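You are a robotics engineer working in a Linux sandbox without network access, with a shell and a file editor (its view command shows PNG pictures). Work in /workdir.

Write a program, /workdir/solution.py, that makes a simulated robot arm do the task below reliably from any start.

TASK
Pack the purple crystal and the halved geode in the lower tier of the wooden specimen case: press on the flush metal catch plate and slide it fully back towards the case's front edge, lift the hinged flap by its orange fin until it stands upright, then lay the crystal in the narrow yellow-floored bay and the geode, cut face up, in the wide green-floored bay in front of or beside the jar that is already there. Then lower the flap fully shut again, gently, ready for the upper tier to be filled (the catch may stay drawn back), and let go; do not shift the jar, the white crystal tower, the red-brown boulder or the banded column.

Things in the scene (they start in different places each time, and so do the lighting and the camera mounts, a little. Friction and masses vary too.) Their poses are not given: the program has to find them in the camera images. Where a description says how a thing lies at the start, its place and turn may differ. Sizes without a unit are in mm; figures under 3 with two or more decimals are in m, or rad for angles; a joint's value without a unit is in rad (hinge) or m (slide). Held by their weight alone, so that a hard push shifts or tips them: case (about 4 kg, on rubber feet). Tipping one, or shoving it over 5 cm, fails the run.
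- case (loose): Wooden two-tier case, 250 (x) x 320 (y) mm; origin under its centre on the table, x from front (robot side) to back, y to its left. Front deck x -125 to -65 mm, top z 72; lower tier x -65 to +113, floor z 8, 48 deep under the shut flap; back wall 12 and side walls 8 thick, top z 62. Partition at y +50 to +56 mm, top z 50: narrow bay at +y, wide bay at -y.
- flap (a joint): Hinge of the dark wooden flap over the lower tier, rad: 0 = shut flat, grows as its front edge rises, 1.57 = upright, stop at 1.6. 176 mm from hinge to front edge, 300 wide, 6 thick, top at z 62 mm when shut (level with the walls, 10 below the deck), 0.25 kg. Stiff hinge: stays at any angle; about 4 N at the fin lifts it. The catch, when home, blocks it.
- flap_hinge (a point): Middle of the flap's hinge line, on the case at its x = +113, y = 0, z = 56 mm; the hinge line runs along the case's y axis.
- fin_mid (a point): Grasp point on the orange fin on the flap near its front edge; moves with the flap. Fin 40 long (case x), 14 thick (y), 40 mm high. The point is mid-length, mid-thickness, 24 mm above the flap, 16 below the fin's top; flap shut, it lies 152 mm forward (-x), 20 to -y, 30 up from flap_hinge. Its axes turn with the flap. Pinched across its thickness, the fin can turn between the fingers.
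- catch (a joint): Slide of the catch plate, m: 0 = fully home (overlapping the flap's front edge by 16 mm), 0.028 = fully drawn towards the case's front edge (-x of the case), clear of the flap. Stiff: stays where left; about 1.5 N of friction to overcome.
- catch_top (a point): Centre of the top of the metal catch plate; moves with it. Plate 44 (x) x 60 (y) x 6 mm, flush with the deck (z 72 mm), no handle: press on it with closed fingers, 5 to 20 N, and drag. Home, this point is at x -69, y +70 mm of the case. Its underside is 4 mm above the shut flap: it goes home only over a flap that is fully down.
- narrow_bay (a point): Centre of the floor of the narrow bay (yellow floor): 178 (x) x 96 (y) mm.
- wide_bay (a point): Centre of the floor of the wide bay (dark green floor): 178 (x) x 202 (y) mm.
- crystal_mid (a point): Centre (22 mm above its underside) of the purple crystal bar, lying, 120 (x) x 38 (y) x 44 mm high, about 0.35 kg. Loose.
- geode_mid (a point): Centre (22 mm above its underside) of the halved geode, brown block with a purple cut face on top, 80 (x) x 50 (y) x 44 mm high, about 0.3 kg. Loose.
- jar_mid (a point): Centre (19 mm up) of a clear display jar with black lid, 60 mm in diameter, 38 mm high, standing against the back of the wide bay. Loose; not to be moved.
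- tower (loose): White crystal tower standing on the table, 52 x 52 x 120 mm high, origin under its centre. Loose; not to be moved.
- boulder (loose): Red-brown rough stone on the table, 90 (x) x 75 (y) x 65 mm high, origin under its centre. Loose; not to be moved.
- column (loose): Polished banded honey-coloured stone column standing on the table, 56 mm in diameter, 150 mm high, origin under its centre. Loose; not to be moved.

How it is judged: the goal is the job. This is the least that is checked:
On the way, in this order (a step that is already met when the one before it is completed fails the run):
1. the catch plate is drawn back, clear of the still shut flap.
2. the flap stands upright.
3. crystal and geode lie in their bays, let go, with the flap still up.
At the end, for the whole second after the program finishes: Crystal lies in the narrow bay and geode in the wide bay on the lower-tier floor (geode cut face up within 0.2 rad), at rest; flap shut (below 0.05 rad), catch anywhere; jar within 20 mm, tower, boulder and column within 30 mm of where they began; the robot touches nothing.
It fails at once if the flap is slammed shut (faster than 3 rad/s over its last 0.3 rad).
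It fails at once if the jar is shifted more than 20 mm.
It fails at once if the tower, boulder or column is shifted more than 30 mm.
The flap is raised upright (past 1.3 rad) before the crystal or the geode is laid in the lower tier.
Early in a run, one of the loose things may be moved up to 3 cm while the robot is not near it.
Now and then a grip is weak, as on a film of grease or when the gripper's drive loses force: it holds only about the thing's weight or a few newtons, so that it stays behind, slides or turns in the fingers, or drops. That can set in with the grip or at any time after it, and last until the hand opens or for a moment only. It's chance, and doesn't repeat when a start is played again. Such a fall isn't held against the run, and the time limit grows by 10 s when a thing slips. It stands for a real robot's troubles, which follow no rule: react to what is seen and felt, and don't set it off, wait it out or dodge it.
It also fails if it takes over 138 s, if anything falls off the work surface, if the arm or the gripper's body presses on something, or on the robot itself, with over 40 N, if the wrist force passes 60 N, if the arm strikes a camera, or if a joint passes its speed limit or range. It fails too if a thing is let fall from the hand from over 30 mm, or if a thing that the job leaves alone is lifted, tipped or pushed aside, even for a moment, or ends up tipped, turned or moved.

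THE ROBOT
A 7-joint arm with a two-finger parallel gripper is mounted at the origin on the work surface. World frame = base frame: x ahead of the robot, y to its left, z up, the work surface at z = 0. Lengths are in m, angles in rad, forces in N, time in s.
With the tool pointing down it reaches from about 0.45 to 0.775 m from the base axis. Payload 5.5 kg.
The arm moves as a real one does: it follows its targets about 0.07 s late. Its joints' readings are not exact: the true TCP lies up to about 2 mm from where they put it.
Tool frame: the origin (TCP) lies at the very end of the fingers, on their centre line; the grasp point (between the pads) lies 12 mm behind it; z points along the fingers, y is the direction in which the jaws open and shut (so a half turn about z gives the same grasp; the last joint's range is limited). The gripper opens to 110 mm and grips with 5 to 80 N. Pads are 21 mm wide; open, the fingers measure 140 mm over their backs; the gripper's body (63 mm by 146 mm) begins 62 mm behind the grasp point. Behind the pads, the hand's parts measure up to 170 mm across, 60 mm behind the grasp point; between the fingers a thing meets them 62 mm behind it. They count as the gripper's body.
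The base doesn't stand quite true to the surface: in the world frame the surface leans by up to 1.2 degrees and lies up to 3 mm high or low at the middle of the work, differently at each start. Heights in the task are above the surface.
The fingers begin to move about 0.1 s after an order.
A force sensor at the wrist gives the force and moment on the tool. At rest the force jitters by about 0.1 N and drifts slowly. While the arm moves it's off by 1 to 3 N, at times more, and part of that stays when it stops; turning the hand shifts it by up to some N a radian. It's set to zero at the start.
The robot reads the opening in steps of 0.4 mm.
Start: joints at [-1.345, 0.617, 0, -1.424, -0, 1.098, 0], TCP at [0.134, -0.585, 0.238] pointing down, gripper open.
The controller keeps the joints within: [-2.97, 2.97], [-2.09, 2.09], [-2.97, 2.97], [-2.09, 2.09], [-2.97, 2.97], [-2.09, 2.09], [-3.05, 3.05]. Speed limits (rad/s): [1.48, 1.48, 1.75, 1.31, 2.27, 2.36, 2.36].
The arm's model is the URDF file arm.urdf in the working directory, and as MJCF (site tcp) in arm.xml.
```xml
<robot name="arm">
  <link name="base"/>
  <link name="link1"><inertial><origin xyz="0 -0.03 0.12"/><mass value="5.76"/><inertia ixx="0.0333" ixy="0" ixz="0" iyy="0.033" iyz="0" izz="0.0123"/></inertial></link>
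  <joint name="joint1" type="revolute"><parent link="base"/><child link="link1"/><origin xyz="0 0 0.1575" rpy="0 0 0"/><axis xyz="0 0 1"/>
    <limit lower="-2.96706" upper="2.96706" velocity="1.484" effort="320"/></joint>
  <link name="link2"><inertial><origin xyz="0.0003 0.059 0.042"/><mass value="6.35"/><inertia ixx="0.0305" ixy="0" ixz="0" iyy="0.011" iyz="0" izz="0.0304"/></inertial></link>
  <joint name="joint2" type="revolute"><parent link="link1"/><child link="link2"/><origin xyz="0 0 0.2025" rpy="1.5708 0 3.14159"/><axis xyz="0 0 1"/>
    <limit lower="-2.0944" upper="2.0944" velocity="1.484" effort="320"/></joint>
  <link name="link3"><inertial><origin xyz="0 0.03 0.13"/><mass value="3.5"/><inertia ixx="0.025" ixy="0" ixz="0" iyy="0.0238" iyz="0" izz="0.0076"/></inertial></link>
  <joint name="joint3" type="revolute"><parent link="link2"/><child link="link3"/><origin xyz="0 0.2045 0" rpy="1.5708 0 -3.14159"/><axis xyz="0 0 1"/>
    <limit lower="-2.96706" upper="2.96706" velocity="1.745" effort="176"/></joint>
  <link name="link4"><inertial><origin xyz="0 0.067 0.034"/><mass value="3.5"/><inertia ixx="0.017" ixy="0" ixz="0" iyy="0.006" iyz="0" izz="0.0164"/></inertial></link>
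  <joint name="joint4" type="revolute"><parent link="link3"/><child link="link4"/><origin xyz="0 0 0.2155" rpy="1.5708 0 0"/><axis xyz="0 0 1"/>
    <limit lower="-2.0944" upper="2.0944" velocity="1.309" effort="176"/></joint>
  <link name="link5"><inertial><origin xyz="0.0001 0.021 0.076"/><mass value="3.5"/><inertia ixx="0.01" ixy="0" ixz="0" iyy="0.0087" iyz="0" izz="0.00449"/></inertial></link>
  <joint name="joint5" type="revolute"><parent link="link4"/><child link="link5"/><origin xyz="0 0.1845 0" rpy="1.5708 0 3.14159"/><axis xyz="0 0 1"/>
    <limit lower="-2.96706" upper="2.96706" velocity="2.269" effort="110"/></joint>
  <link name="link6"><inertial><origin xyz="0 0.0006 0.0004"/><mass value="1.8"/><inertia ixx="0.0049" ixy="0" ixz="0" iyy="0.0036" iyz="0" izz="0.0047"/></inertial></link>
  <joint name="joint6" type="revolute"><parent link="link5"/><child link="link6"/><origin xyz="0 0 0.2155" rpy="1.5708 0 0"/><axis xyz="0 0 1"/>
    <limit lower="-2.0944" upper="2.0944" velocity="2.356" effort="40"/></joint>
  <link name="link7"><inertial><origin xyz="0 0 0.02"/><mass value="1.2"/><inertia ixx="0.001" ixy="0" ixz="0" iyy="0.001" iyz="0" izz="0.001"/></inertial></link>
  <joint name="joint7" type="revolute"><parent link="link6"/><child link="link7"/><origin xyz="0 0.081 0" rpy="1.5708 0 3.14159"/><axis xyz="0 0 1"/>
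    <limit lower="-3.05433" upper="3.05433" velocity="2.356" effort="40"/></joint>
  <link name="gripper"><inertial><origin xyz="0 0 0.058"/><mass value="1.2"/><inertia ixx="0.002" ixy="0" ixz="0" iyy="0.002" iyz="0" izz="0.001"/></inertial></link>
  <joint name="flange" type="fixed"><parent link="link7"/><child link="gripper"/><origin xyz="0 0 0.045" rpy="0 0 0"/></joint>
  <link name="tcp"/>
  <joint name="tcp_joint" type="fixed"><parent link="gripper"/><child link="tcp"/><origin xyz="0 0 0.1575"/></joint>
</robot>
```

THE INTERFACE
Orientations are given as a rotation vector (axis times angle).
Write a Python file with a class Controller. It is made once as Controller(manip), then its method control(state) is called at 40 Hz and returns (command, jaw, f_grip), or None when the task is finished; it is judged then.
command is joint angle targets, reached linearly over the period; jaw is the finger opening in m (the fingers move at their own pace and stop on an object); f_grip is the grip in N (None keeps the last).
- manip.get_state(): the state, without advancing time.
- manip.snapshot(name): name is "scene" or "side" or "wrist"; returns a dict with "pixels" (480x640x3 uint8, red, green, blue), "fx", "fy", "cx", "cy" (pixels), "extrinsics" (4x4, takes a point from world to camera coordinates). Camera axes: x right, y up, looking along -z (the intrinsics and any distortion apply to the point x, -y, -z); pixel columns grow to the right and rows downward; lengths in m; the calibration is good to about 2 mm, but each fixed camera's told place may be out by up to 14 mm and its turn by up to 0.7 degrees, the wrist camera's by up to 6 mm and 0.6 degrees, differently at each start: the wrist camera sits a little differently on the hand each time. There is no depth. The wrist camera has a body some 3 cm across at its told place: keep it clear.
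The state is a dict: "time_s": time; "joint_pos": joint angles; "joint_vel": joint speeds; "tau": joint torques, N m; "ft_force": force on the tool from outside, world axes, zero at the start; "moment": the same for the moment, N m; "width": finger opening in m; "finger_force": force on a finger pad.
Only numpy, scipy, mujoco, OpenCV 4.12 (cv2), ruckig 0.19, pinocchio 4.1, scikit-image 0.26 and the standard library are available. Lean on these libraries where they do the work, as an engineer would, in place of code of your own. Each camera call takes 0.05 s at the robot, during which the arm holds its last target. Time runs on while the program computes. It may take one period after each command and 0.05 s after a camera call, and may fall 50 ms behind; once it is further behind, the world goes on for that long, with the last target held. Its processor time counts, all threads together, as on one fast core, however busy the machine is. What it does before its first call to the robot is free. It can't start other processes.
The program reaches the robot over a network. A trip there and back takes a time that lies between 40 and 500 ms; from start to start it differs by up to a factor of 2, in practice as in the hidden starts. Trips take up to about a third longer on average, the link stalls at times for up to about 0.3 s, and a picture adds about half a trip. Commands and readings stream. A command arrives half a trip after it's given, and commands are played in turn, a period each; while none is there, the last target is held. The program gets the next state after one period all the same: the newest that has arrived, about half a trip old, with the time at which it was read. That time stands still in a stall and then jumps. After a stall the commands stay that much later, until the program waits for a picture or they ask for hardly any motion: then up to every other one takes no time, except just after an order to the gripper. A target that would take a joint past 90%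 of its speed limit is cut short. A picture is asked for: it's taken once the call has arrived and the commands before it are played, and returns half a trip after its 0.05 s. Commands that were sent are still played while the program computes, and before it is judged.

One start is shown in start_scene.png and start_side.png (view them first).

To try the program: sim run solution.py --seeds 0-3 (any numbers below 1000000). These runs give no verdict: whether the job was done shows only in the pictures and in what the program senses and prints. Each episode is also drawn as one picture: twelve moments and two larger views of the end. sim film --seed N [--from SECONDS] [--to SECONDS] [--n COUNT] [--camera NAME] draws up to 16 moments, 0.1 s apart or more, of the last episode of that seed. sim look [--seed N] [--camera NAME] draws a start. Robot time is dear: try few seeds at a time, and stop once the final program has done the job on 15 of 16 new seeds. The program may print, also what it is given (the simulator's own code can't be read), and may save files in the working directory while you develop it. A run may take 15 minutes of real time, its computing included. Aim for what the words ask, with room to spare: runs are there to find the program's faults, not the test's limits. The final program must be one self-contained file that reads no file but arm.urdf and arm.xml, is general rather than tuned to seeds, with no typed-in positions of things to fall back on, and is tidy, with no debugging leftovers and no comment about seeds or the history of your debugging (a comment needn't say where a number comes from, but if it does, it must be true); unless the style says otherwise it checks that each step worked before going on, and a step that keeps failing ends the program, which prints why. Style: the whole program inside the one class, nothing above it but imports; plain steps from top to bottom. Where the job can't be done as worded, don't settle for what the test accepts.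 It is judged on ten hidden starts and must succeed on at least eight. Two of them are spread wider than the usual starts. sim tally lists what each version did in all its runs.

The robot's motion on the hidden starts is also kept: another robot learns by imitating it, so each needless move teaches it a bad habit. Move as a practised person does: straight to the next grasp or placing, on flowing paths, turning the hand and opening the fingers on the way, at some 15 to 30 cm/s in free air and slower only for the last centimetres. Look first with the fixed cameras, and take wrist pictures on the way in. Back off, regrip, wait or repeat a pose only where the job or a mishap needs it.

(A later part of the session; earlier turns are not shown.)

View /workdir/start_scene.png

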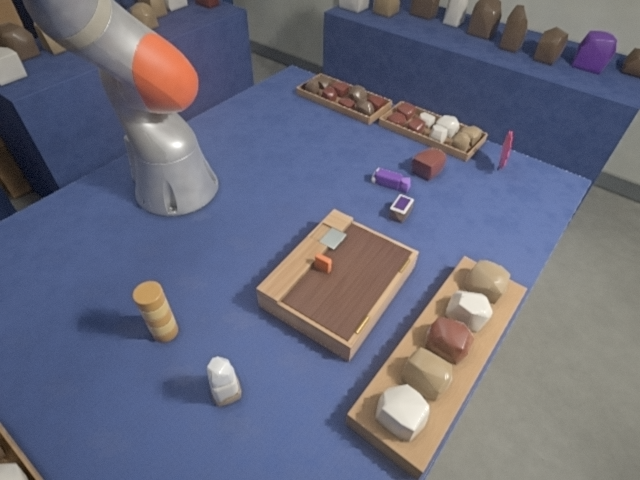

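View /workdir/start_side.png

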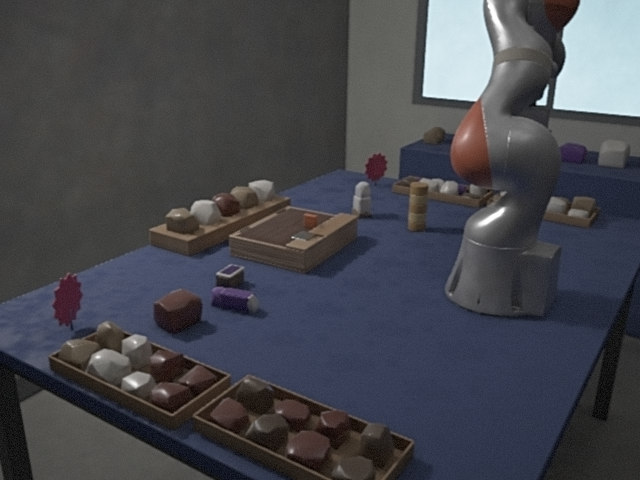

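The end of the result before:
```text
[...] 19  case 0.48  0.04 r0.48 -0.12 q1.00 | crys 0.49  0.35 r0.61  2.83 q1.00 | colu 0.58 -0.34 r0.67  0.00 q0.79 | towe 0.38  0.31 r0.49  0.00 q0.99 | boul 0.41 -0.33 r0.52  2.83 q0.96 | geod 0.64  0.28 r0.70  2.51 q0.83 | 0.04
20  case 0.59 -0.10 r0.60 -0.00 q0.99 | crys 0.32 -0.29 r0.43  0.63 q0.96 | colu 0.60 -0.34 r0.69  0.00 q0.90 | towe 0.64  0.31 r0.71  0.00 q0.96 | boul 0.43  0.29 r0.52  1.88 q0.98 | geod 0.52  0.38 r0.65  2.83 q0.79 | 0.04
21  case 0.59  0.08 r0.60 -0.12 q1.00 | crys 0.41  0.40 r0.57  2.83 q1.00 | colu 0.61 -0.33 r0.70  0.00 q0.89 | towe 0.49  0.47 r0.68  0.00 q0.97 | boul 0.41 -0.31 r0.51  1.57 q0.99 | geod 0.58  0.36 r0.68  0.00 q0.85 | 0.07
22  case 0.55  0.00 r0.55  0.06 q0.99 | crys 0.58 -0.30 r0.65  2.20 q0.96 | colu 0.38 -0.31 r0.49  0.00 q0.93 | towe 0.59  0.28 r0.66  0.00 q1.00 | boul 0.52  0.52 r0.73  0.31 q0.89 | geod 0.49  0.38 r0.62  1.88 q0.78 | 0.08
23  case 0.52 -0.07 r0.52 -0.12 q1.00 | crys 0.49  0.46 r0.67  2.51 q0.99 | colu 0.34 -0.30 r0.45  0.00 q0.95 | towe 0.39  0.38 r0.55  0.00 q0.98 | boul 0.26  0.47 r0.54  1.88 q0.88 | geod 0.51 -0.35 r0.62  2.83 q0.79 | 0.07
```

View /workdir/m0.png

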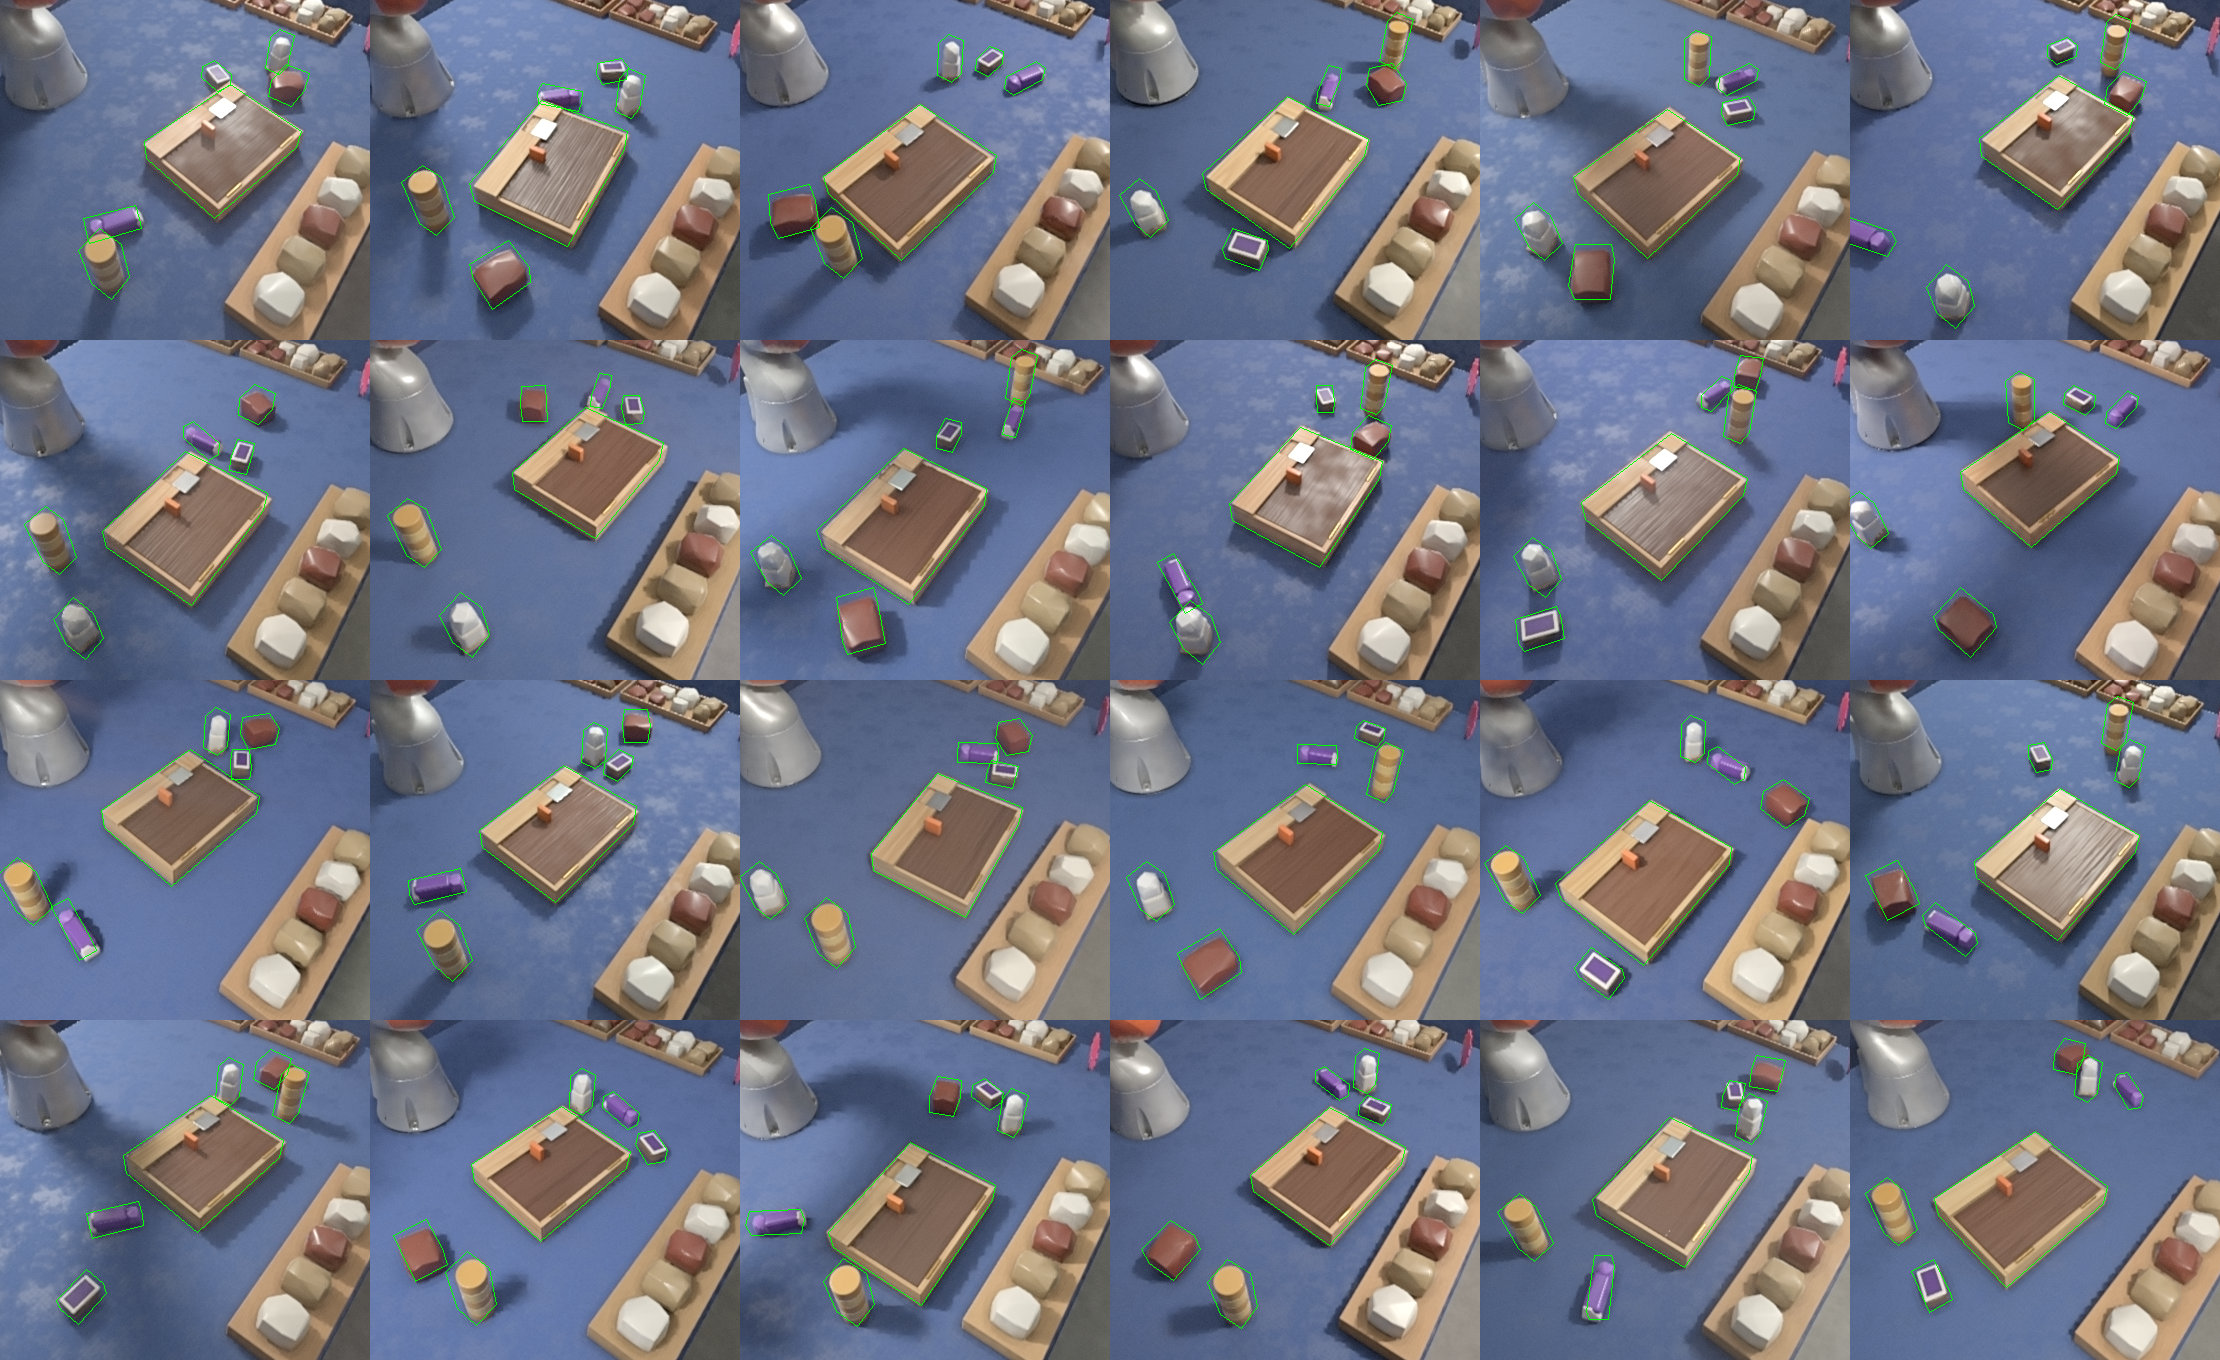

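```bash
cd /workdir; cp core.py probe3.py; cat >> probe3.py <<'E'

    def snap(self,name,tag):
        import pickle
        v=self.look(name); self.log.append((tag,v,self.pose.copy(),dict(self.manip.get_state()),getattr(self,'case',None)))
        return v
    def fitcase(self,v,P):
        P,q=self.fit_outline(v,v.pixels[...,0]-v.pixels[...,2],self.case_parts(),P,[.02,.02,.006,.01,.01,.05])
        print('case',P[:3,3]*1e3,np.degrees(Rotation.from_matrix(P[:3,:3]).as_rotvec()),q,len(self.dbg[0])); return P
    def trace(self,gen,every,B):
        for k,c in enumerate(gen):
            s=self.state
            if k%every==0: print(f"{s['time_s']:.2f} cmd",self.apply(np.linalg.inv(B),self.pose[:3,3])*1e3,'meas',self.apply(np.linalg.inv(B),self.tool_at(s['joint_pos'])[:3,3])*1e3,'F',s['ft_force'],f"w {s['width']*1e3:.1f} ff {s['finger_force']:.1f}")
            yield c
    def job(self):
        import pickle
        np.set_printoptions(precision=1,suppress=True,linewidth=150); self.log=[]
        self.joints=np.array(self.state['joint_pos']); self.pose=self.tool_at(self.joints)
        v=self.snap('scene','scene'); T={}
        for n in self.SIZES:
            yaws={'case':np.arange(-.6,.61,.06),'column':[0],'tower':[0]}.get(n,np.arange(10)*np.pi/10)
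            T[n],q=self.search(v,n,self.frame((.48,0,0)),(.29,.6),.01 if n=='case' else .006,yaws); self.hide(v,[self.apply(T[n],self.block(n))])
        v=self.make_view(self.manip.snapshot('wrist')); E=v.from_world@self.pose; v.from_world=np.eye(4)
        self.mount,q=self.fit_outline(v,v.pixels,[self.apply(E,p) for p in self.hand_parts(self.state['width'])],np.eye(4),[.003]*3+[.005]*3,True); print(q,self.dbg[5]*1e3)
        self.jaw=0
        yield from self.move((self.hand(T['case'],(-.06,0,.27)),self.FAST))
        v=self.snap('wrist','case'); P,q=self.search(v,'case',T['case'],(.06,.06),.005,np.arange(-.2,.21,.04)); print(P[:3,3]*1e3,q)
        C=self.case=self.fitcase(v,P)
        def lean(p): r=np.hypot(*self.apply(C,p)[:2]); return np.arcsin((r-np.clip(r,.43,.74))/.2835)
        l=lean((-.1,.07,.07)); dz=.0105*abs(np.sin(l)); print('lean',l)
        H=lambda x,z:self.hand(C,(x,.07,z+dz),0,l)
        yield from self.move((H(-.069,.10),self.FAST),(H(-.069,.077),self.SLOW)); yield from self.hold(.5)
        self.fitcase(self.snap('wrist','near'),C)
        f0=self.state['ft_force'].copy(); z=[.077]
        def down():
            while self.state['ft_force'][2]-f0[2]<4 and z[0]>.06:
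                z[0]-=.003*.025; yield self.command(H(-.069,z[0]))
            yield from self.hold(.8)
            yield from self.move((H(-.100,z[0]),.03)); yield from self.hold(.5)
        yield from self.trace(down(),4,C)
        self.jaw=.05
        yield from self.move((H(-.1,.10),.1),(self.hand(C,(-.09,.025,.145),0,l/2),self.FAST))
        self.fitcase(self.snap('wrist','catch'),C)
        def fin(a,up=0):
            p=np.array([.113-.152*np.cos(a)+.03*np.sin(a),-.02,.056+.152*np.sin(a)+.03*np.cos(a)])
            return self.hand(C,p,0,lean(p))@self.frame((0,0,.012-up))
        yield from self.move((fin(0,.05),self.FAST),(fin(0),.1))
        self.snap('wrist','fin0')
        self.jaw,self.grip=0,12
        yield from self.trace(self.hold(1.2),3,C)
        yield from self.trace(self.move(*[(fin(a),.13) for a in np.linspace(0,1.57,17)[1:]]),5,C)
        self.jaw=.05
        yield from self.trace(self.hold(.5),3,C)
        self.snap('wrist','fin1'); self.snap('scene','fin1')
        yield from self.move((fin(1.57,.07),self.FAST),(self.hand(C,(0,0,.27)),self.FAST),(self.hand(C,(-.02,.06,.17)),self.FAST))
        self.fitcase(self.snap('wrist','inside'),C); self.jaw=.075
        yield from self.move((self.hand(C,(-.02,.06,.26)),self.FAST))
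        for n in('crystal','geode'):
            h=self.hand(T[n],(0,0,.25))
            if abs(self.to_polar(h)[3])>np.pi/2: h=self.hand(T[n],(0,0,.25),np.pi)
            yield from self.move((h,self.FAST)); self.snap('wrist',n)
            yield from self.move((h@self.frame((0,0,.07)),self.FAST)); self.snap('wrist',n+'2')
            yield from self.move((h,self.FAST))
        pickle.dump((self.log,T),open(f'data/q_{C[0,3]:.2f}.pk','wb'))
E
sim run probe3.py --seeds 11,14
```

```text
seed 11: stopped at 31.19 s: the program stopped with an error, or used up its computing time (31.19 s, 0.79 s of it while the program computed)
  peaks (forces smoothed over 0.04 s; joint_speed as a share of its limit): {'wrist_N': 31.84, 'joint_speed': 0.67}
  printed:
    0.9468085106382979 [ 1.7  4.2  5.  -1.   2.9  4.6]
    [451.3  72.3   0. ] 0.8907622694969177
    case [455.5  74.2  -3.8] [-0.  -0.3 -8.1] 0.6363636363636364 187
    lean -0.1117629381068345
    case [455.7  75.5  -4.7] [-0.  -0.3 -7.9] 0.5263157894736842 38
    7.38 cmd [-69.   70.   78.1] meas [-69.   70.   78.2] F [0.1 0.2 0.1] w 0.4 ff 0.0
    7.91 cmd [-69.   70.   77.8] meas [-69.   70.   78.2] F [ 0.2 -0.   0.3] w 0.4 ff 0.0
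    8.02 cmd [-69.   70.   77.5] meas [-69.   70.   78.2] F [0.2 0.1 0.4] w 0.4 ff 0.0
    8.12 cmd [-69.   70.   77.2] meas [-69.   70.   78.2] F [0.2 0.  0.5] w 0.4 ff 0.0
    8.22 cmd [-69.   70.   76.9] meas [-69.   70.   77.9] F [0.2 0.  0.4] w 0.4 ff 0.0
    8.31 cmd [-69.   70.   76.6] meas [-69.   70.   77.7] F [ 0.4 -0.   0.2] w 0.4 ff 0.0
    8.41 cmd [-69.   70.   76.3] meas [-69.   70.   77.4] F [ 0.2 -0.1  0.3] w 0.4 ff 0.0
    8.53 cmd [-69.  70.  76.] meas [-69.   70.   77.1] F [ 0.2 -0.1 -0. ] w 0.4 ff 0.0
    8.60 cmd [-69.   70.   75.7] meas [-69.   70.   76.9] F [ 0.1 -0.1  0.1] w 0.4 ff 0.0
    8.68 cmd [-69.   70.   75.4] meas [-69.   70.   76.6] F [0.1 0.1 0.2] w 0.4 ff 0.0
    8.82 cmd [-69.   70.   75.1] meas [-69.   70.   76.2] F [0.1 0.  0.2] w 0.4 ff 0.0
    8.92 cmd [-69.   70.   74.8] meas [-69.   70.   75.9] F [ 0.2 -0.2  0.3] w 0.4 ff 0.0
    9.02 cmd [-69.   70.   74.5] meas [-69.   70.   75.6] F [ 0.1 -0.2  0.1] w 0.4 ff 0.0
    9.12 cmd [-69.   70.   74.2] meas [-69.   70.   75.3] F [ 0.  -0.3  0.3] w 0.4 ff 0.0
    9.19 cmd [-69.   70.   73.9] meas [-69.   70.   75.1] F [ 0.2 -0.3  0.4] w 0.4 ff 0.0
    9.31 cmd [-69.   70.   73.6] meas [-69.   70.   74.7] F [0.2 0.1 0.3] w 0.4 ff 0.0
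    9.43 cmd [-69.   70.   73.3] meas [-69.   70.   74.4] F [0.1 0.1 0.4] w 0.4 ff 0.0
    9.49 cmd [-69.  70.  73.] meas [-69.   70.   74.2] F [0.2 0.1 0.1] w 0.4 ff 0.0
    9.62 cmd [-69.   70.   72.7] meas [-69.   70.   73.8] F [0.2 0.  0.2] w 0.4 ff 0.0
    9.72 cmd [-69.   70.   72.4] meas [-69.   70.   73.5] F [0.2 0.1 0.4] w 0.4 ff 0.0
    9.78 cmd [-69.   70.   72.1] meas [-69.   70.   73.3] F [0.2 0.1 0.3] w 0.4 ff 0.0
    9.92 cmd [-69.   70.   71.8] meas [-69.   70.   72.9] F [-0.1  0.   0.5] w 0.4 ff 0.0
    10.02 cmd [-69.   70.   71.5] meas [-69.   70.   72.6] F [0.  0.1 0.5] w 0.4 ff 0.0
    10.11 cmd [-69.   70.   71.2] meas [-69.   70.   72.3] F [-0.   0.2  2.6] w 0.4 ff 1.1
    10.22 cmd [-69.   70.   71.2] meas [-69.   70.   72.1] F [-1.4 -0.7 11.9] w 0.4 ff 5.7
    10.32 cmd [-69.   70.   71.2] meas [-68.9  70.   71.9] F [-1.6 -1.6 19.5] w 0.4 ff 9.5
    10.42 cmd [-69.   70.   71.2] meas [-68.8  70.1  71.8] F [-2.  -2.5 27.9] w 0.4 ff 13.8
    10.52 cmd [-69.   70.   71.2] meas [-68.7  70.1  71.7] F [-1.9 -3.2 32.1] w 0.4 ff 15.9
    10.62 cmd [-69.   70.   71.2] meas [-68.7  70.1  71.7] F [-2.1 -3.5 31.9] w 0.4 ff 15.8
    10.71 cmd [-69.   70.   71.2] meas [-68.7  70.1  71.7] F [-2.1 -3.4 31.9] w 0.4 ff 15.8
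    10.82 cmd [-69.   70.   71.2] meas [-68.7  70.   71.7] F [-2.1 -3.6 31.9] w 0.4 ff 15.8
    10.92 cmd [-69.   70.   71.2] meas [-68.7  70.1  71.7] F [-2.  -3.6 31.8] w 0.4 ff 15.8
    11.02 cmd [-69.1  70.   71.2] meas [-68.7  70.   71.7] F [-2.1 -3.6 31.8] w 0.4 ff 15.8
    11.12 cmd [-70.   70.   71.2] meas [-68.7  70.   71.7] F [-2.  -3.5 32. ] w 0.4 ff 15.8
    11.20 cmd [-72.1  70.1  71.2] meas [-68.7  70.1  71.7] F [-2.  -3.5 31.9] w 0.4 ff 15.8
    11.32 cmd [-75.   70.2  71.2] meas [-68.7  70.1  71.7] F [-1.6 -3.6 31.9] w 0.4 ff 15.7
    11.40 cmd [-78.   70.2  71.2] meas [-68.8  70.1  71.7] F [ 1.2 -4.3 30.3] w 0.4 ff 15.0
    11.51 cmd [-81.   70.2  71.2] meas [-70.2  70.1  71.7] F [ 1.3 -4.8 30. ] w 0.4 ff 14.9
    11.60 cmd [-84.   70.3  71.2] meas [-72.4  70.1  71.7] F [ 1.  -5.9 29.6] w 0.4 ff 14.8
    11.72 cmd [-87.   70.3  71.2] meas [-75.9  70.1  71.7] F [ 1.1 -7.1 30.4] w 0.4 ff 15.0
    11.82 cmd [-90.   70.2  71.2] meas [-78.8  70.1  71.7] F [ 1.2 -7.6 30.6] w 0.4 ff 15.1
    11.91 cmd [-93.   70.2  71.2] meas [-81.4  70.1  71.7] F [ 0.3 -7.7 30.7] w 0.4 ff 15.2
    12.01 cmd [-96.   70.1  71.2] meas [-84.4  70.1  71.6] F [ 0.8 -7.5 31.1] w 0.4 ff 15.3
    12.12 cmd [-98.4  70.   71.2] meas [-87.8  70.1  71.6] F [ 1.1 -7.4 31.2] w 0.4 ff 15.3
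    12.21 cmd [-99.7  70.   71.2] meas [-90.2  70.1  71.6] F [ 0.8 -7.4 30.6] w 0.4 ff 15.3
    12.31 cmd [-100.    70.    71.2] meas [-93.2  70.1  71.6] F [ 0.8 -7.3 30.4] w 0.4 ff 15.2
    12.41 cmd [-100.    70.    71.2] meas [-95.4  70.2  71.7] F [ 15.6 -11.3  25.6] w 0.4 ff 12.5
    12.52 cmd [-100.    70.    71.2] meas [-96.7  70.3  71.7] F [19.3 -6.7 19.1] w 0.4 ff 9.3
    12.62 cmd [-100.    70.    71.2] meas [-97.6  70.5  71.8] F [20.  -5.3 18.6] w 0.4 ff 9.2
    12.69 cmd [-100.    70.    71.2] meas [-97.7  70.5  71.8] F [20.8 -5.5 18.3] w 0.4 ff 9.1
    12.82 cmd [-100.    70.    71.2] meas [-97.7  70.5  71.8] F [20.8 -5.6 18.7] w 0.4 ff 9.2
    case [453.6  74.8  -4.1] [-0.  -0.3 -7.9] 0.30927835051546393 97
    15.53 cmd [-39.5 -20.   74. ] meas [-39.  -20.   87.1] F [ 0.5 -0.  -0.4] w 49.8 ff 0.0
    16.06 cmd [-39.5 -20.   74. ] meas [-39.5 -20.   74. ] F [ 0.3 -0.1  0.4] w 49.8 ff 0.0
    16.12 cmd [-39.5 -20.   74. ] meas [-39.5 -20.   74. ] F [ 0.4 -0.1  0.3] w 49.8 ff 0.0
    16.22 cmd [-39.5 -20.   74. ] meas [-39.5 -20.   74. ] F [ 0.3 -0.2  0.3] w 49.8 ff 0.0
    16.28 cmd [-39.5 -20.   74. ] meas [-39.5 -20.   74. ] F [ 0.3 -0.3  0.3] w 49.8 ff 0.0
    16.36 cmd [-39.5 -20.   74. ] meas [-39.5 -20.   74. ] F [ 0.4 -0.   0.3] w 49.8 ff 0.0
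    16.43 cmd [-39.5 -20.   74. ] meas [-39.5 -20.   74. ] F [ 0.3 -0.2  0.5] w 33.0 ff 0.0
    16.50 cmd [-39.5 -20.   74. ] meas [-39.4 -19.6  74. ] F [ 1.5 24.8 -1.4] w 14.4 ff 12.0
    16.59 cmd [-39.5 -20.   74. ] meas [-39.4 -19.7  74. ] F [ 1.4  6.  -1. ] w 14.0 ff 12.0
    16.66 cmd [-39.5 -20.   74. ] meas [-39.4 -19.7  74. ] F [ 1.4  6.1 -1. ] w 14.0 ff 12.0
    16.74 cmd [-39.5 -20.   74. ] meas [-39.4 -19.7  74. ] F [ 1.5  6.1 -1.1] w 14.0 ff 12.0
    16.82 cmd [-39.5 -20.   74. ] meas [-39.4 -19.7  74. ] F [ 1.5  6.1 -1.1] w 14.0 ff 12.0
    16.88 cmd [-39.5 -20.   74. ] meas [-39.4 -19.7  74. ] F [ 1.5  6.  -1.1] w 14.0 ff 12.0
    16.96 cmd [-39.5 -20.   74. ] meas [-39.4 -19.7  74. ] F [ 1.5  6.  -1.1] w 14.0 ff 12.0
    17.02 cmd [-39.5 -20.   74. ] meas [-39.4 -19.7  74. ] F [ 1.4  6.1 -1. ] w 14.0 ff 12.0
    17.11 cmd [-39.5 -20.   74. ] meas [-39.4 -19.7  74. ] F [ 1.4  6.2 -1.1] w 14.0 ff 12.0
    17.18 cmd [-39.5 -20.   74. ] meas [-39.4 -19.7  74. ] F [ 1.4  6.  -1.1] w 14.0 ff 12.0
    17.31 cmd [-39.1 -20.   75.7] meas [-39.4 -19.7  74. ] F [ 1.4  6.  -1.1] w 14.0 ff 12.0
    17.42 cmd [-36.6 -20.   84.4] meas [-39.4 -19.7  74. ] F [ 1.5  6.  -1.1] w 14.0 ff 12.0
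    17.56 cmd [-31.7 -20.   98.7] meas [-39.4 -19.7  74.1] F [ 1.9  6.  -3.8] w 14.0 ff 12.0
    17.67 cmd [-25.  -20.  113.5] meas [-39.  -19.7  76.2] F [ 1.1  6.4 -5.7] w 14.0 ff 12.0
    17.80 cmd [-16.9 -20.  127.5] meas [-36.5 -19.7  85.9] F [-2.9  8.  -3. ] w 14.0 ff 12.0
    17.93 cmd [ -7.4 -20.  140.7] meas [-31.6 -19.7 100.3] F [-7.8  9.5 -0.9] w 14.0 ff 12.0
    18.05 cmd [  3.3 -20.  152.8] meas [-25.  -19.6 115. ] F [-10.5  10.5   0.3] w 14.0 ff 12.0
    18.18 cmd [ 15.3 -20.  163.7] meas [-16.3 -19.6 129.8] F [-12.7  11.6   3.6] w 14.0 ff 12.0
    18.32 cmd [ 28.4 -19.9 173.2] meas [ -6.  -19.5 143.6] F [-14.5  12.9   5.6] w 14.0 ff 12.0
    18.44 cmd [ 42.4 -19.9 181.4] meas [  5.2 -19.4 155.4] F [-13.9  12.9   6.6] w 14.0 ff 12.0
    18.55 cmd [ 57.2 -19.9 188. ] meas [ 15.8 -19.3 164.7] F [-13.6  13.6   9.7] w 14.0 ff 12.0
    18.69 cmd [ 72.6 -19.9 193.1] meas [ 31.  -19.2 175.4] F [-12.8  13.7  12.1] w 14.0 ff 12.0
    18.79 cmd [ 88.4 -19.9 196.5] meas [ 42.4 -19.2 181.8] F [-12.2  14.4  13.4] w 14.0 ff 12.0
    18.91 cmd [104.5 -19.9 198.2] meas [ 56.3 -19.1 188. ] F [-10.6  14.5  16. ] w 14.0 ff 12.0
    19.07 cmd [120.7 -19.9 198.3] meas [ 76.1 -19.  194.3] F [-9.  14.1 17.7] w 14.0 ff 12.0
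    19.18 cmd [135.  -20.  197.1] meas [ 91.1 -18.9 197.3] F [-7.9 14.7 20.5] w 14.0 ff 12.0
    19.31 cmd [142.  -20.  196.2] meas [107.5 -18.9 198.9] F [-5.  13.8 21.8] w 14.0 ff 12.0
    19.43 cmd [142.9 -20.  196. ] meas [121.7 -18.8 198.9] F [-4.1 13.8 20.9] w 14.0 ff 12.0
    19.46 cmd [142.9 -20.  196. ] meas [124.8 -18.8 198.7] F [-4.1 13.8 21.5] w 14.0 ff 12.0
    19.53 cmd [142.9 -20.  196. ] meas [133.2 -18.8 198. ] F [-1.4 13.3 21.2] w 14.0 ff 12.0
    19.62 cmd [142.9 -20.  196. ] meas [139.7 -18.8 197.3] F [ 0.2 13.4 21.7] w 14.0 ff 12.0
    19.68 cmd [142.9 -20.  196. ] meas [142.  -18.8 197. ] F [ 0.2 13.5 21.4]Traceback (most recent call last):
      File "/workdir/probe3.py", line 38, in control
        return next(self.steps, None)
      File "/workdir/probe3.py", line 299, in job
        pickle.dump((self.log,T),open(f'data/q_{C[0,3]:.2f}.pk','wb'))
        ~~~~~~~~~~~^^^^^^^^^^^^^^^^^^^^^^^^^^^^^^^^^^^^^^^^^^^^^^^^^^^
    OSError: [Errno 27] File too large
     w 14.0 ff 12.0
    19.77 cmd [142.9 -20.  196. ] meas [143.2 -18.9 196.8] F [-0.4 13.5 20.8] w 14.0 ff 12.0
    19.82 cmd [142.9 -20.  196. ] meas [143.2 -18.9 196.8] F [1.7 6.6 6.8] w 14.7 ff 2.0
    19.91 cmd [142.9 -20.  196. ] meas [142.9 -19.9 196.1] F [ 0.2 -0.6 -0. ] w 36.5 ff 0.0
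    case [455.4  73.7  -4. ] [-0.  -0.3 -8.1] 0.4752475247524752 101
seed 14: stopped at 21.12 s: the force at the wrist passed 60 N (21.12 s, 0.72 s of it while the program computed)
  peaks (forces smoothed over 0.04 s; joint_speed as a share of its limit): {'wrist_N': 60.05, 'joint_speed': 0.42}
  printed:
    0.9516129032258065 [ 1.9  3.3  0.9  3.3 -1.8 -1. ]
    [567.   32.1   0. ] 0.8962399959564209
    case [567.1  31.3   0.2] [ 0.  -0.3  5.9] 0.5797872340425532 188
    lean 0.0
    case [567.2  30.    0.1] [ 0.  -0.3  6.1] 0.3548387096774194 31
    8.01 cmd [-69.   70.   76.9] meas [-69.  70.  77.] F [0.2 0.5 0.3] w 0.4 ff 0.0
    8.78 cmd [-69.   70.   76.6] meas [-69.  70.  77.] F [0.2 0.2 0.2] w 0.4 ff 0.0
    8.89 cmd [-69.   70.   76.3] meas [-69.  70.  77.] F [0.1 0.2 0.1] w 0.4 ff 0.0
    8.97 cmd [-69.  70.  76.] meas [-69.  70.  77.] F [0.2 0.3 0. ] w 0.4 ff 0.0
    9.10 cmd [-69.   70.   75.7] meas [-69.  70.  77.] F [0.1 0.3 0.3] w 0.4 ff 0.0
    9.18 cmd [-69.   70.   75.4] meas [-69.  70.  77.] F [0.1 0.3 0.3] w 0.4 ff 0.0
    9.28 cmd [-69.   70.   75.1] meas [-69.   70.   76.7] F [0.1 0.3 0.4] w 0.4 ff 0.0
    9.39 cmd [-69.   70.   74.8] meas [-69.   70.   76.4] F [-0.1  0.2  0.1] w 0.4 ff 0.0
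    9.47 cmd [-69.   70.   74.5] meas [-69.   70.   76.2] F [0.3 0.2 0.2] w 0.4 ff 0.0
    9.58 cmd [-69.   70.   74.2] meas [-69.   70.   75.8] F [-0.2  0.3  0.3] w 0.4 ff 0.0
    9.70 cmd [-69.   70.   73.9] meas [-69.   70.   75.5] F [-0.   0.2  0.3] w 0.4 ff 0.0
    9.81 cmd [-69.   70.   73.6] meas [-69.   70.   75.2] F [-0.1  0.3  0.2] w 0.4 ff 0.0
    9.90 cmd [-69.   70.   73.3] meas [-69.   70.   74.9] F [-0.1  0.2 -0. ] w 0.4 ff 0.0
    10.00 cmd [-69.  70.  73.] meas [-69.   70.   74.7] F [-0.1  0.2  0.3] w 0.4 ff 0.0
    10.11 cmd [-69.   70.   72.7] meas [-69.   70.   74.4] F [0.2 0.2 0.2] w 0.4 ff 0.0
    10.20 cmd [-69.   70.   72.4] meas [-69.   70.   74.1] F [-0.1  0.4 -0. ] w 0.4 ff 0.0
    10.30 cmd [-69.   70.   72.1] meas [-69.   70.   73.8] F [0.  0.2 0.1] w 0.4 ff 0.0
    10.41 cmd [-69.   70.   71.8] meas [-69.   70.   73.5] F [0.1 0.1 0. ] w 0.4 ff 0.0
    10.50 cmd [-69.   70.   71.5] meas [-69.   70.   73.2] F [-0.1  0.1  0.1] w 0.4 ff 0.0
    10.59 cmd [-69.   70.   71.2] meas [-69.  70.  73.] F [0.1 0.1 0.2] w 0.4 ff 0.0
    10.70 cmd [-69.   70.   70.9] meas [-69.   70.   72.6] F [0.  0.1 0.2] w 0.4 ff 0.0
    10.79 cmd [-69.   70.   70.6] meas [-69.   70.   72.4] F [0.1 0.2 0.2] w 0.4 ff 0.0
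    10.88 cmd [-69.   70.   70.3] meas [-69.   70.   72.1] F [0.  0.3 0.2] w 0.4 ff 0.0
    10.97 cmd [-69.  70.  70.] meas [-69.   70.   71.8] F [0.1 0.3 0.2] w 0.4 ff 0.0
    11.09 cmd [-69.   70.   69.7] meas [-69.   70.   71.4] F [0.2 0.3 0.1] w 0.4 ff 0.0
    11.18 cmd [-69.   70.   69.4] meas [-69.   70.   71.2] F [-0.1  0.2  0.1] w 0.4 ff 0.0
    11.29 cmd [-69.   70.   69.1] meas [-69.   70.   70.9] F [0.  0.2 0.4] w 0.4 ff 0.2
    11.38 cmd [-69.  70.  69.] meas [-69.   70.   70.6] F [-1.6 -0.1  7. ] w 0.4 ff 3.5
    11.50 cmd [-69.  70.  69.] meas [-68.8  70.   70.5] F [-1.7 -0.3 14.4] w 0.4 ff 7.2
    11.57 cmd [-69.  70.  69.] meas [-68.7  70.   70.4] F [-1.4 -0.4 19.4] w 0.4 ff 9.6
    11.70 cmd [-69.  70.  69.] meas [-68.4  70.   70.2] F [-1.5 -0.5 27.3] w 0.4 ff 13.6
    11.78 cmd [-69.  70.  69.] meas [-68.3  70.   70.1] F [-1.6 -1.1 32.1] w 0.4 ff 16.1
    11.90 cmd [-69.  70.  69.] meas [-68.   70.   69.9] F [-1.6 -1.  39.5] w 0.4 ff 19.8
    12.00 cmd [-69.  70.  69.] meas [-67.9  70.   69.9] F [-1.7 -1.  39.5] w 0.4 ff 19.8
    12.11 cmd [-69.  70.  69.] meas [-67.9  70.   69.9] F [-1.7 -1.2 39.4] w 0.4 ff 19.8
    12.20 cmd [-69.  70.  69.] meas [-67.9  70.   69.9] F [-1.7 -1.1 39.4] w 0.4 ff 19.8
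    12.29 cmd [-69.4  70.   69. ] meas [-67.9  70.   69.9] F [-1.7 -1.  39.5] w 0.4 ff 19.8
    12.41 cmd [-70.9  70.   69. ] meas [-67.9  70.   69.9] F [-1.7 -1.  39.5] w 0.4 ff 19.8
    12.49 cmd [-73.5  70.   69. ] meas [-67.9  70.   69.9] F [-1.7 -1.  39.3] w 0.4 ff 19.8
    12.58 cmd [-76.5  70.   69. ] meas [-67.9  70.   69.9] F [-1.7 -1.  39.4] w 0.4 ff 19.8
    12.68 cmd [-79.5  70.   69. ] meas [-67.9  70.   69.9] F [-1.5 -1.  39.5] w 0.4 ff 19.8
    12.79 cmd [-82.5  70.   69. ] meas [-68.   70.   69.9] F [ 1.7 -0.6 37.4] w 0.4 ff 18.7
    12.88 cmd [-85.5  70.   69. ] meas [-68.9  70.   70. ] F [ 1.8 -0.6 37.1] w 0.4 ff 18.6
    12.98 cmd [-88.5  70.   69. ] meas [-70.2  70.   69.9] F [ 1.6 -0.5 37.2] w 0.4 ff 18.5
    13.10 cmd [-91.5  70.   69. ] meas [-73.2  70.   69.9] F [ 1.7 -1.  36.7] w 0.4 ff 18.4
    13.20 cmd [-94.5  70.   69. ] meas [-76.2  70.   69.9] F [ 1.7 -1.4 36.9] w 0.4 ff 18.4
    13.29 cmd [-97.3  70.   69. ] meas [-78.9  70.   69.9] F [ 1.7 -2.1 36.9] w 0.4 ff 18.4
    13.38 cmd [-99.2  70.   69. ] meas [-80.8  70.   70. ] F [10.5 -1.7 36.8] w 0.4 ff 18.2
    13.47 cmd [-99.9  70.   69. ] meas [-82.7  70.   70.3] F [22.3 -0.6 30.4] w 0.4 ff 15.1
    13.60 cmd [-100.   70.   69.] meas [-86.   70.   70.3] F [26.7  0.  28.1] w 0.4 ff 13.9
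    13.70 cmd [-100.   70.   69.] meas [-89.   70.   70.3] F [25.4 -0.7 28.4] w 0.4 ff 14.2
    13.79 cmd [-100.   70.   69.] meas [-91.8  70.   70.3] F [24.9 -0.4 28.5] w 0.4 ff 14.3
    13.88 cmd [-100.   70.   69.] meas [-94.2  70.   70.3] F [24.4  0.5 27.1] w 0.4 ff 13.3
    13.97 cmd [-100.   70.   69.] meas [-95.8  70.1  70.3] F [25.4  1.6 26.2] w 0.4 ff 13.1
    14.08 cmd [-100.   70.   69.] meas [-96.5  70.1  70.3] F [25.7  2.  26.9] w 0.4 ff 13.3
    case [567.1  31.3   0.2] [ 0.  -0.3  5.9] 0.0 57
    16.99 cmd [-39. -20.  74.] meas [-39.  -20.  105.5] F [-0.1 -0.4  0.5] w 49.8 ff 0.0
    17.80 cmd [-39. -20.  74.] meas [-39. -20.  74.] F [0.1 0.2 0.3] w 49.8 ff 0.0
    17.85 cmd [-39. -20.  74.] meas [-39. -20.  74.] F [0.1 0.2 0.3] w 49.8 ff 0.0
    17.95 cmd [-39. -20.  74.] meas [-39. -20.  74.] F [0.1 0.2 0.3] w 49.8 ff 0.0
    18.02 cmd [-39. -20.  74.] meas [-39. -20.  74.] F [0.1 0.3 0.2] w 49.8 ff 0.0
    18.07 cmd [-39. -20.  74.] meas [-39. -20.  74.] F [0.2 0.2 0.3] w 49.8 ff 0.0
    18.14 cmd [-39. -20.  74.] meas [-39. -20.  74.] F [0.2 0.1 0.3] w 49.8 ff 0.0
    18.22 cmd [-39. -20.  74.] meas [-39. -20.  74.] F [-0.   0.2  0.3] w 49.8 ff 0.0
    18.33 cmd [-39. -20.  74.] meas [-39. -20.  74.] F [0.1 0.2 0.2] w 33.0 ff 0.0
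    18.40 cmd [-39. -20.  74.] meas [-39. -20.  74.] F [0.2 0.2 0.2] w 10.5 ff 0.0
    18.48 cmd [-39. -20.  74.] meas [-39. -20.  74.] F [-0.   0.2  0.3] w 2.1 ff 0.0
    18.55 cmd [-39. -20.  74.] meas [-39. -20.  74.] F [0.1 0.1 0.3] w 0.4 ff 0.0
    18.62 cmd [-39. -20.  74.] meas [-39. -20.  74.] F [0.1 0.2 0.1] w 0.4 ff 0.0
    18.70 cmd [-39. -20.  74.] meas [-39. -20.  74.] F [0.1 0.2 0.3] w 0.4 ff 0.0
    18.77 cmd [-39. -20.  74.] meas [-39. -20.  74.] F [0.1 0.3 0.2] w 0.4 ff 0.0
    18.85 cmd [-39. -20.  74.] meas [-39. -20.  74.] F [0.  0.2 0.2] w 0.4 ff 0.0
    18.93 cmd [-39. -20.  74.] meas [-39. -20.  74.] F [0.2 0.1 0.2] w 0.4 ff 0.0
    19.06 cmd [-38.6 -20.   75.7] meas [-39. -20.  74.] F [0.2 0.1 0.3] w 0.4 ff 0.0
    19.15 cmd [-36.2 -20.   84.4] meas [-39. -20.  74.] F [0.  0.1 0.2] w 0.4 ff 0.0
    19.29 cmd [-31.4 -20.   98.8] meas [-39. -20.  74.] F [0.2 0.1 0.3] w 0.4 ff 0.0
    19.41 cmd [-24.9 -20.  113.6] meas [-39. -20.  74.] F [0.1 0.1 0.4] w 0.4 ff 0.0
    19.56 cmd [-16.8 -20.  127.7] meas [-38.8 -20.   74.9] F [-0.2  0.1 -0.6] w 0.4 ff 0.0
    19.68 cmd [ -7.3 -20.  140.8] meas [-37.9 -20.   79.9] F [-4.2 -0.1 -4.5] w 0.4 ff 2.0
    19.80 cmd [  3.5 -20.  152.9] meas [-34.9 -19.9  92.2] F [-16.8   0.2  -0.9] w 0.4 ff 8.0
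    19.91 cmd [ 15.5 -20.  163.8] meas [-30.7 -19.8 104.9] F [-22.8  -0.3   4.2] w 0.4 ff 11.7
    20.03 cmd [ 28.6 -20.  173.3] meas [-23.3 -19.9 119.5] F [-23.3  -0.2   5.5] w 0.4 ff 12.0
    20.16 cmd [ 42.6 -20.  181.5] meas [-14.6 -19.9 133.2] F [-24.2  -1.3   8.7] w 0.4 ff 12.8
    20.30 cmd [ 57.3 -20.  188.1] meas [ -3.  -19.9 147.6] F [-25.1  -0.6  11.1] w 0.4 ff 14.0
    20.42 cmd [ 72.7 -20.  193.1] meas [  7.8 -20.  158.4] F [-26.8  -1.4  15.3] w 0.4 ff 15.3
    20.52 cmd [ 88.6 -20.  196.5] meas [ 18.7 -20.  167.4] F [-27.7  -1.6  18.9] w 0.4 ff 16.8
    20.62 cmd [104.7 -20.  198.2] meas [ 29.5 -20.  174.9] F [-28.3  -2.6  23.9] w 0.4 ff 18.4
    20.81 cmd [120.9 -20.  198.3] meas [ 50.6 -20.  186.3] F [-32.   -2.   31.6] w 0.4 ff 22.3
seed 11 drawn, picture: /workdir/pics/film_28_11.png
seed 14 drawn, picture: /workdir/pics/film_28_14.png
2 run
```

```bash
cd /workdir; rm -f data/q_*; sim film --seed 14 --from 0 --to 21 --n 16 --camera wrist
```

View /workdir/pics/film_28_14.png

```text
picture: /workdir/pics/part_0_14.png
```

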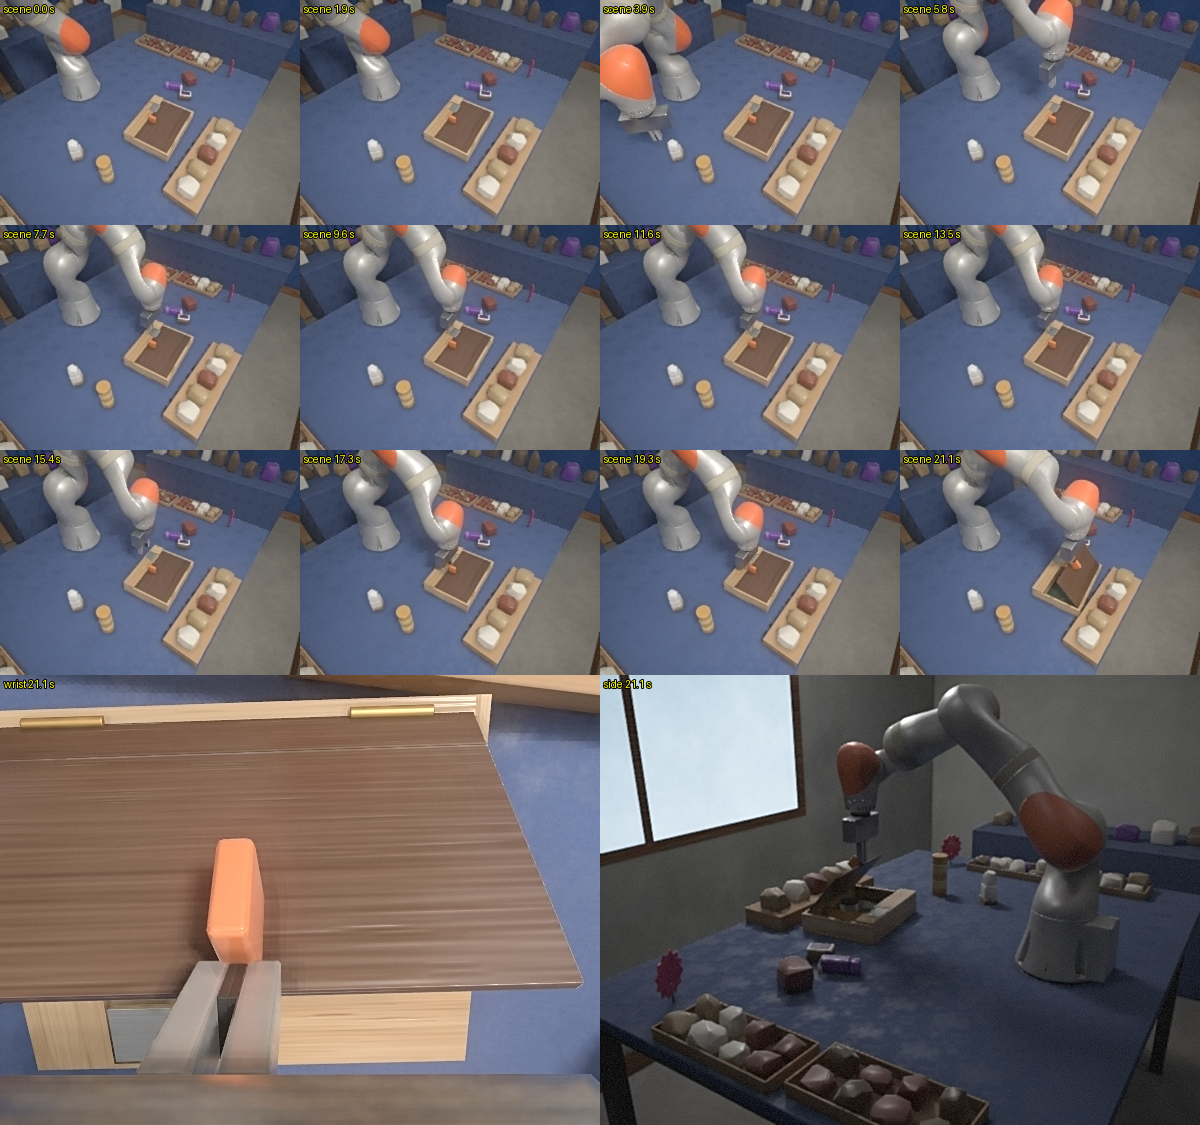

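View /workdir/pics/part_0_14.png

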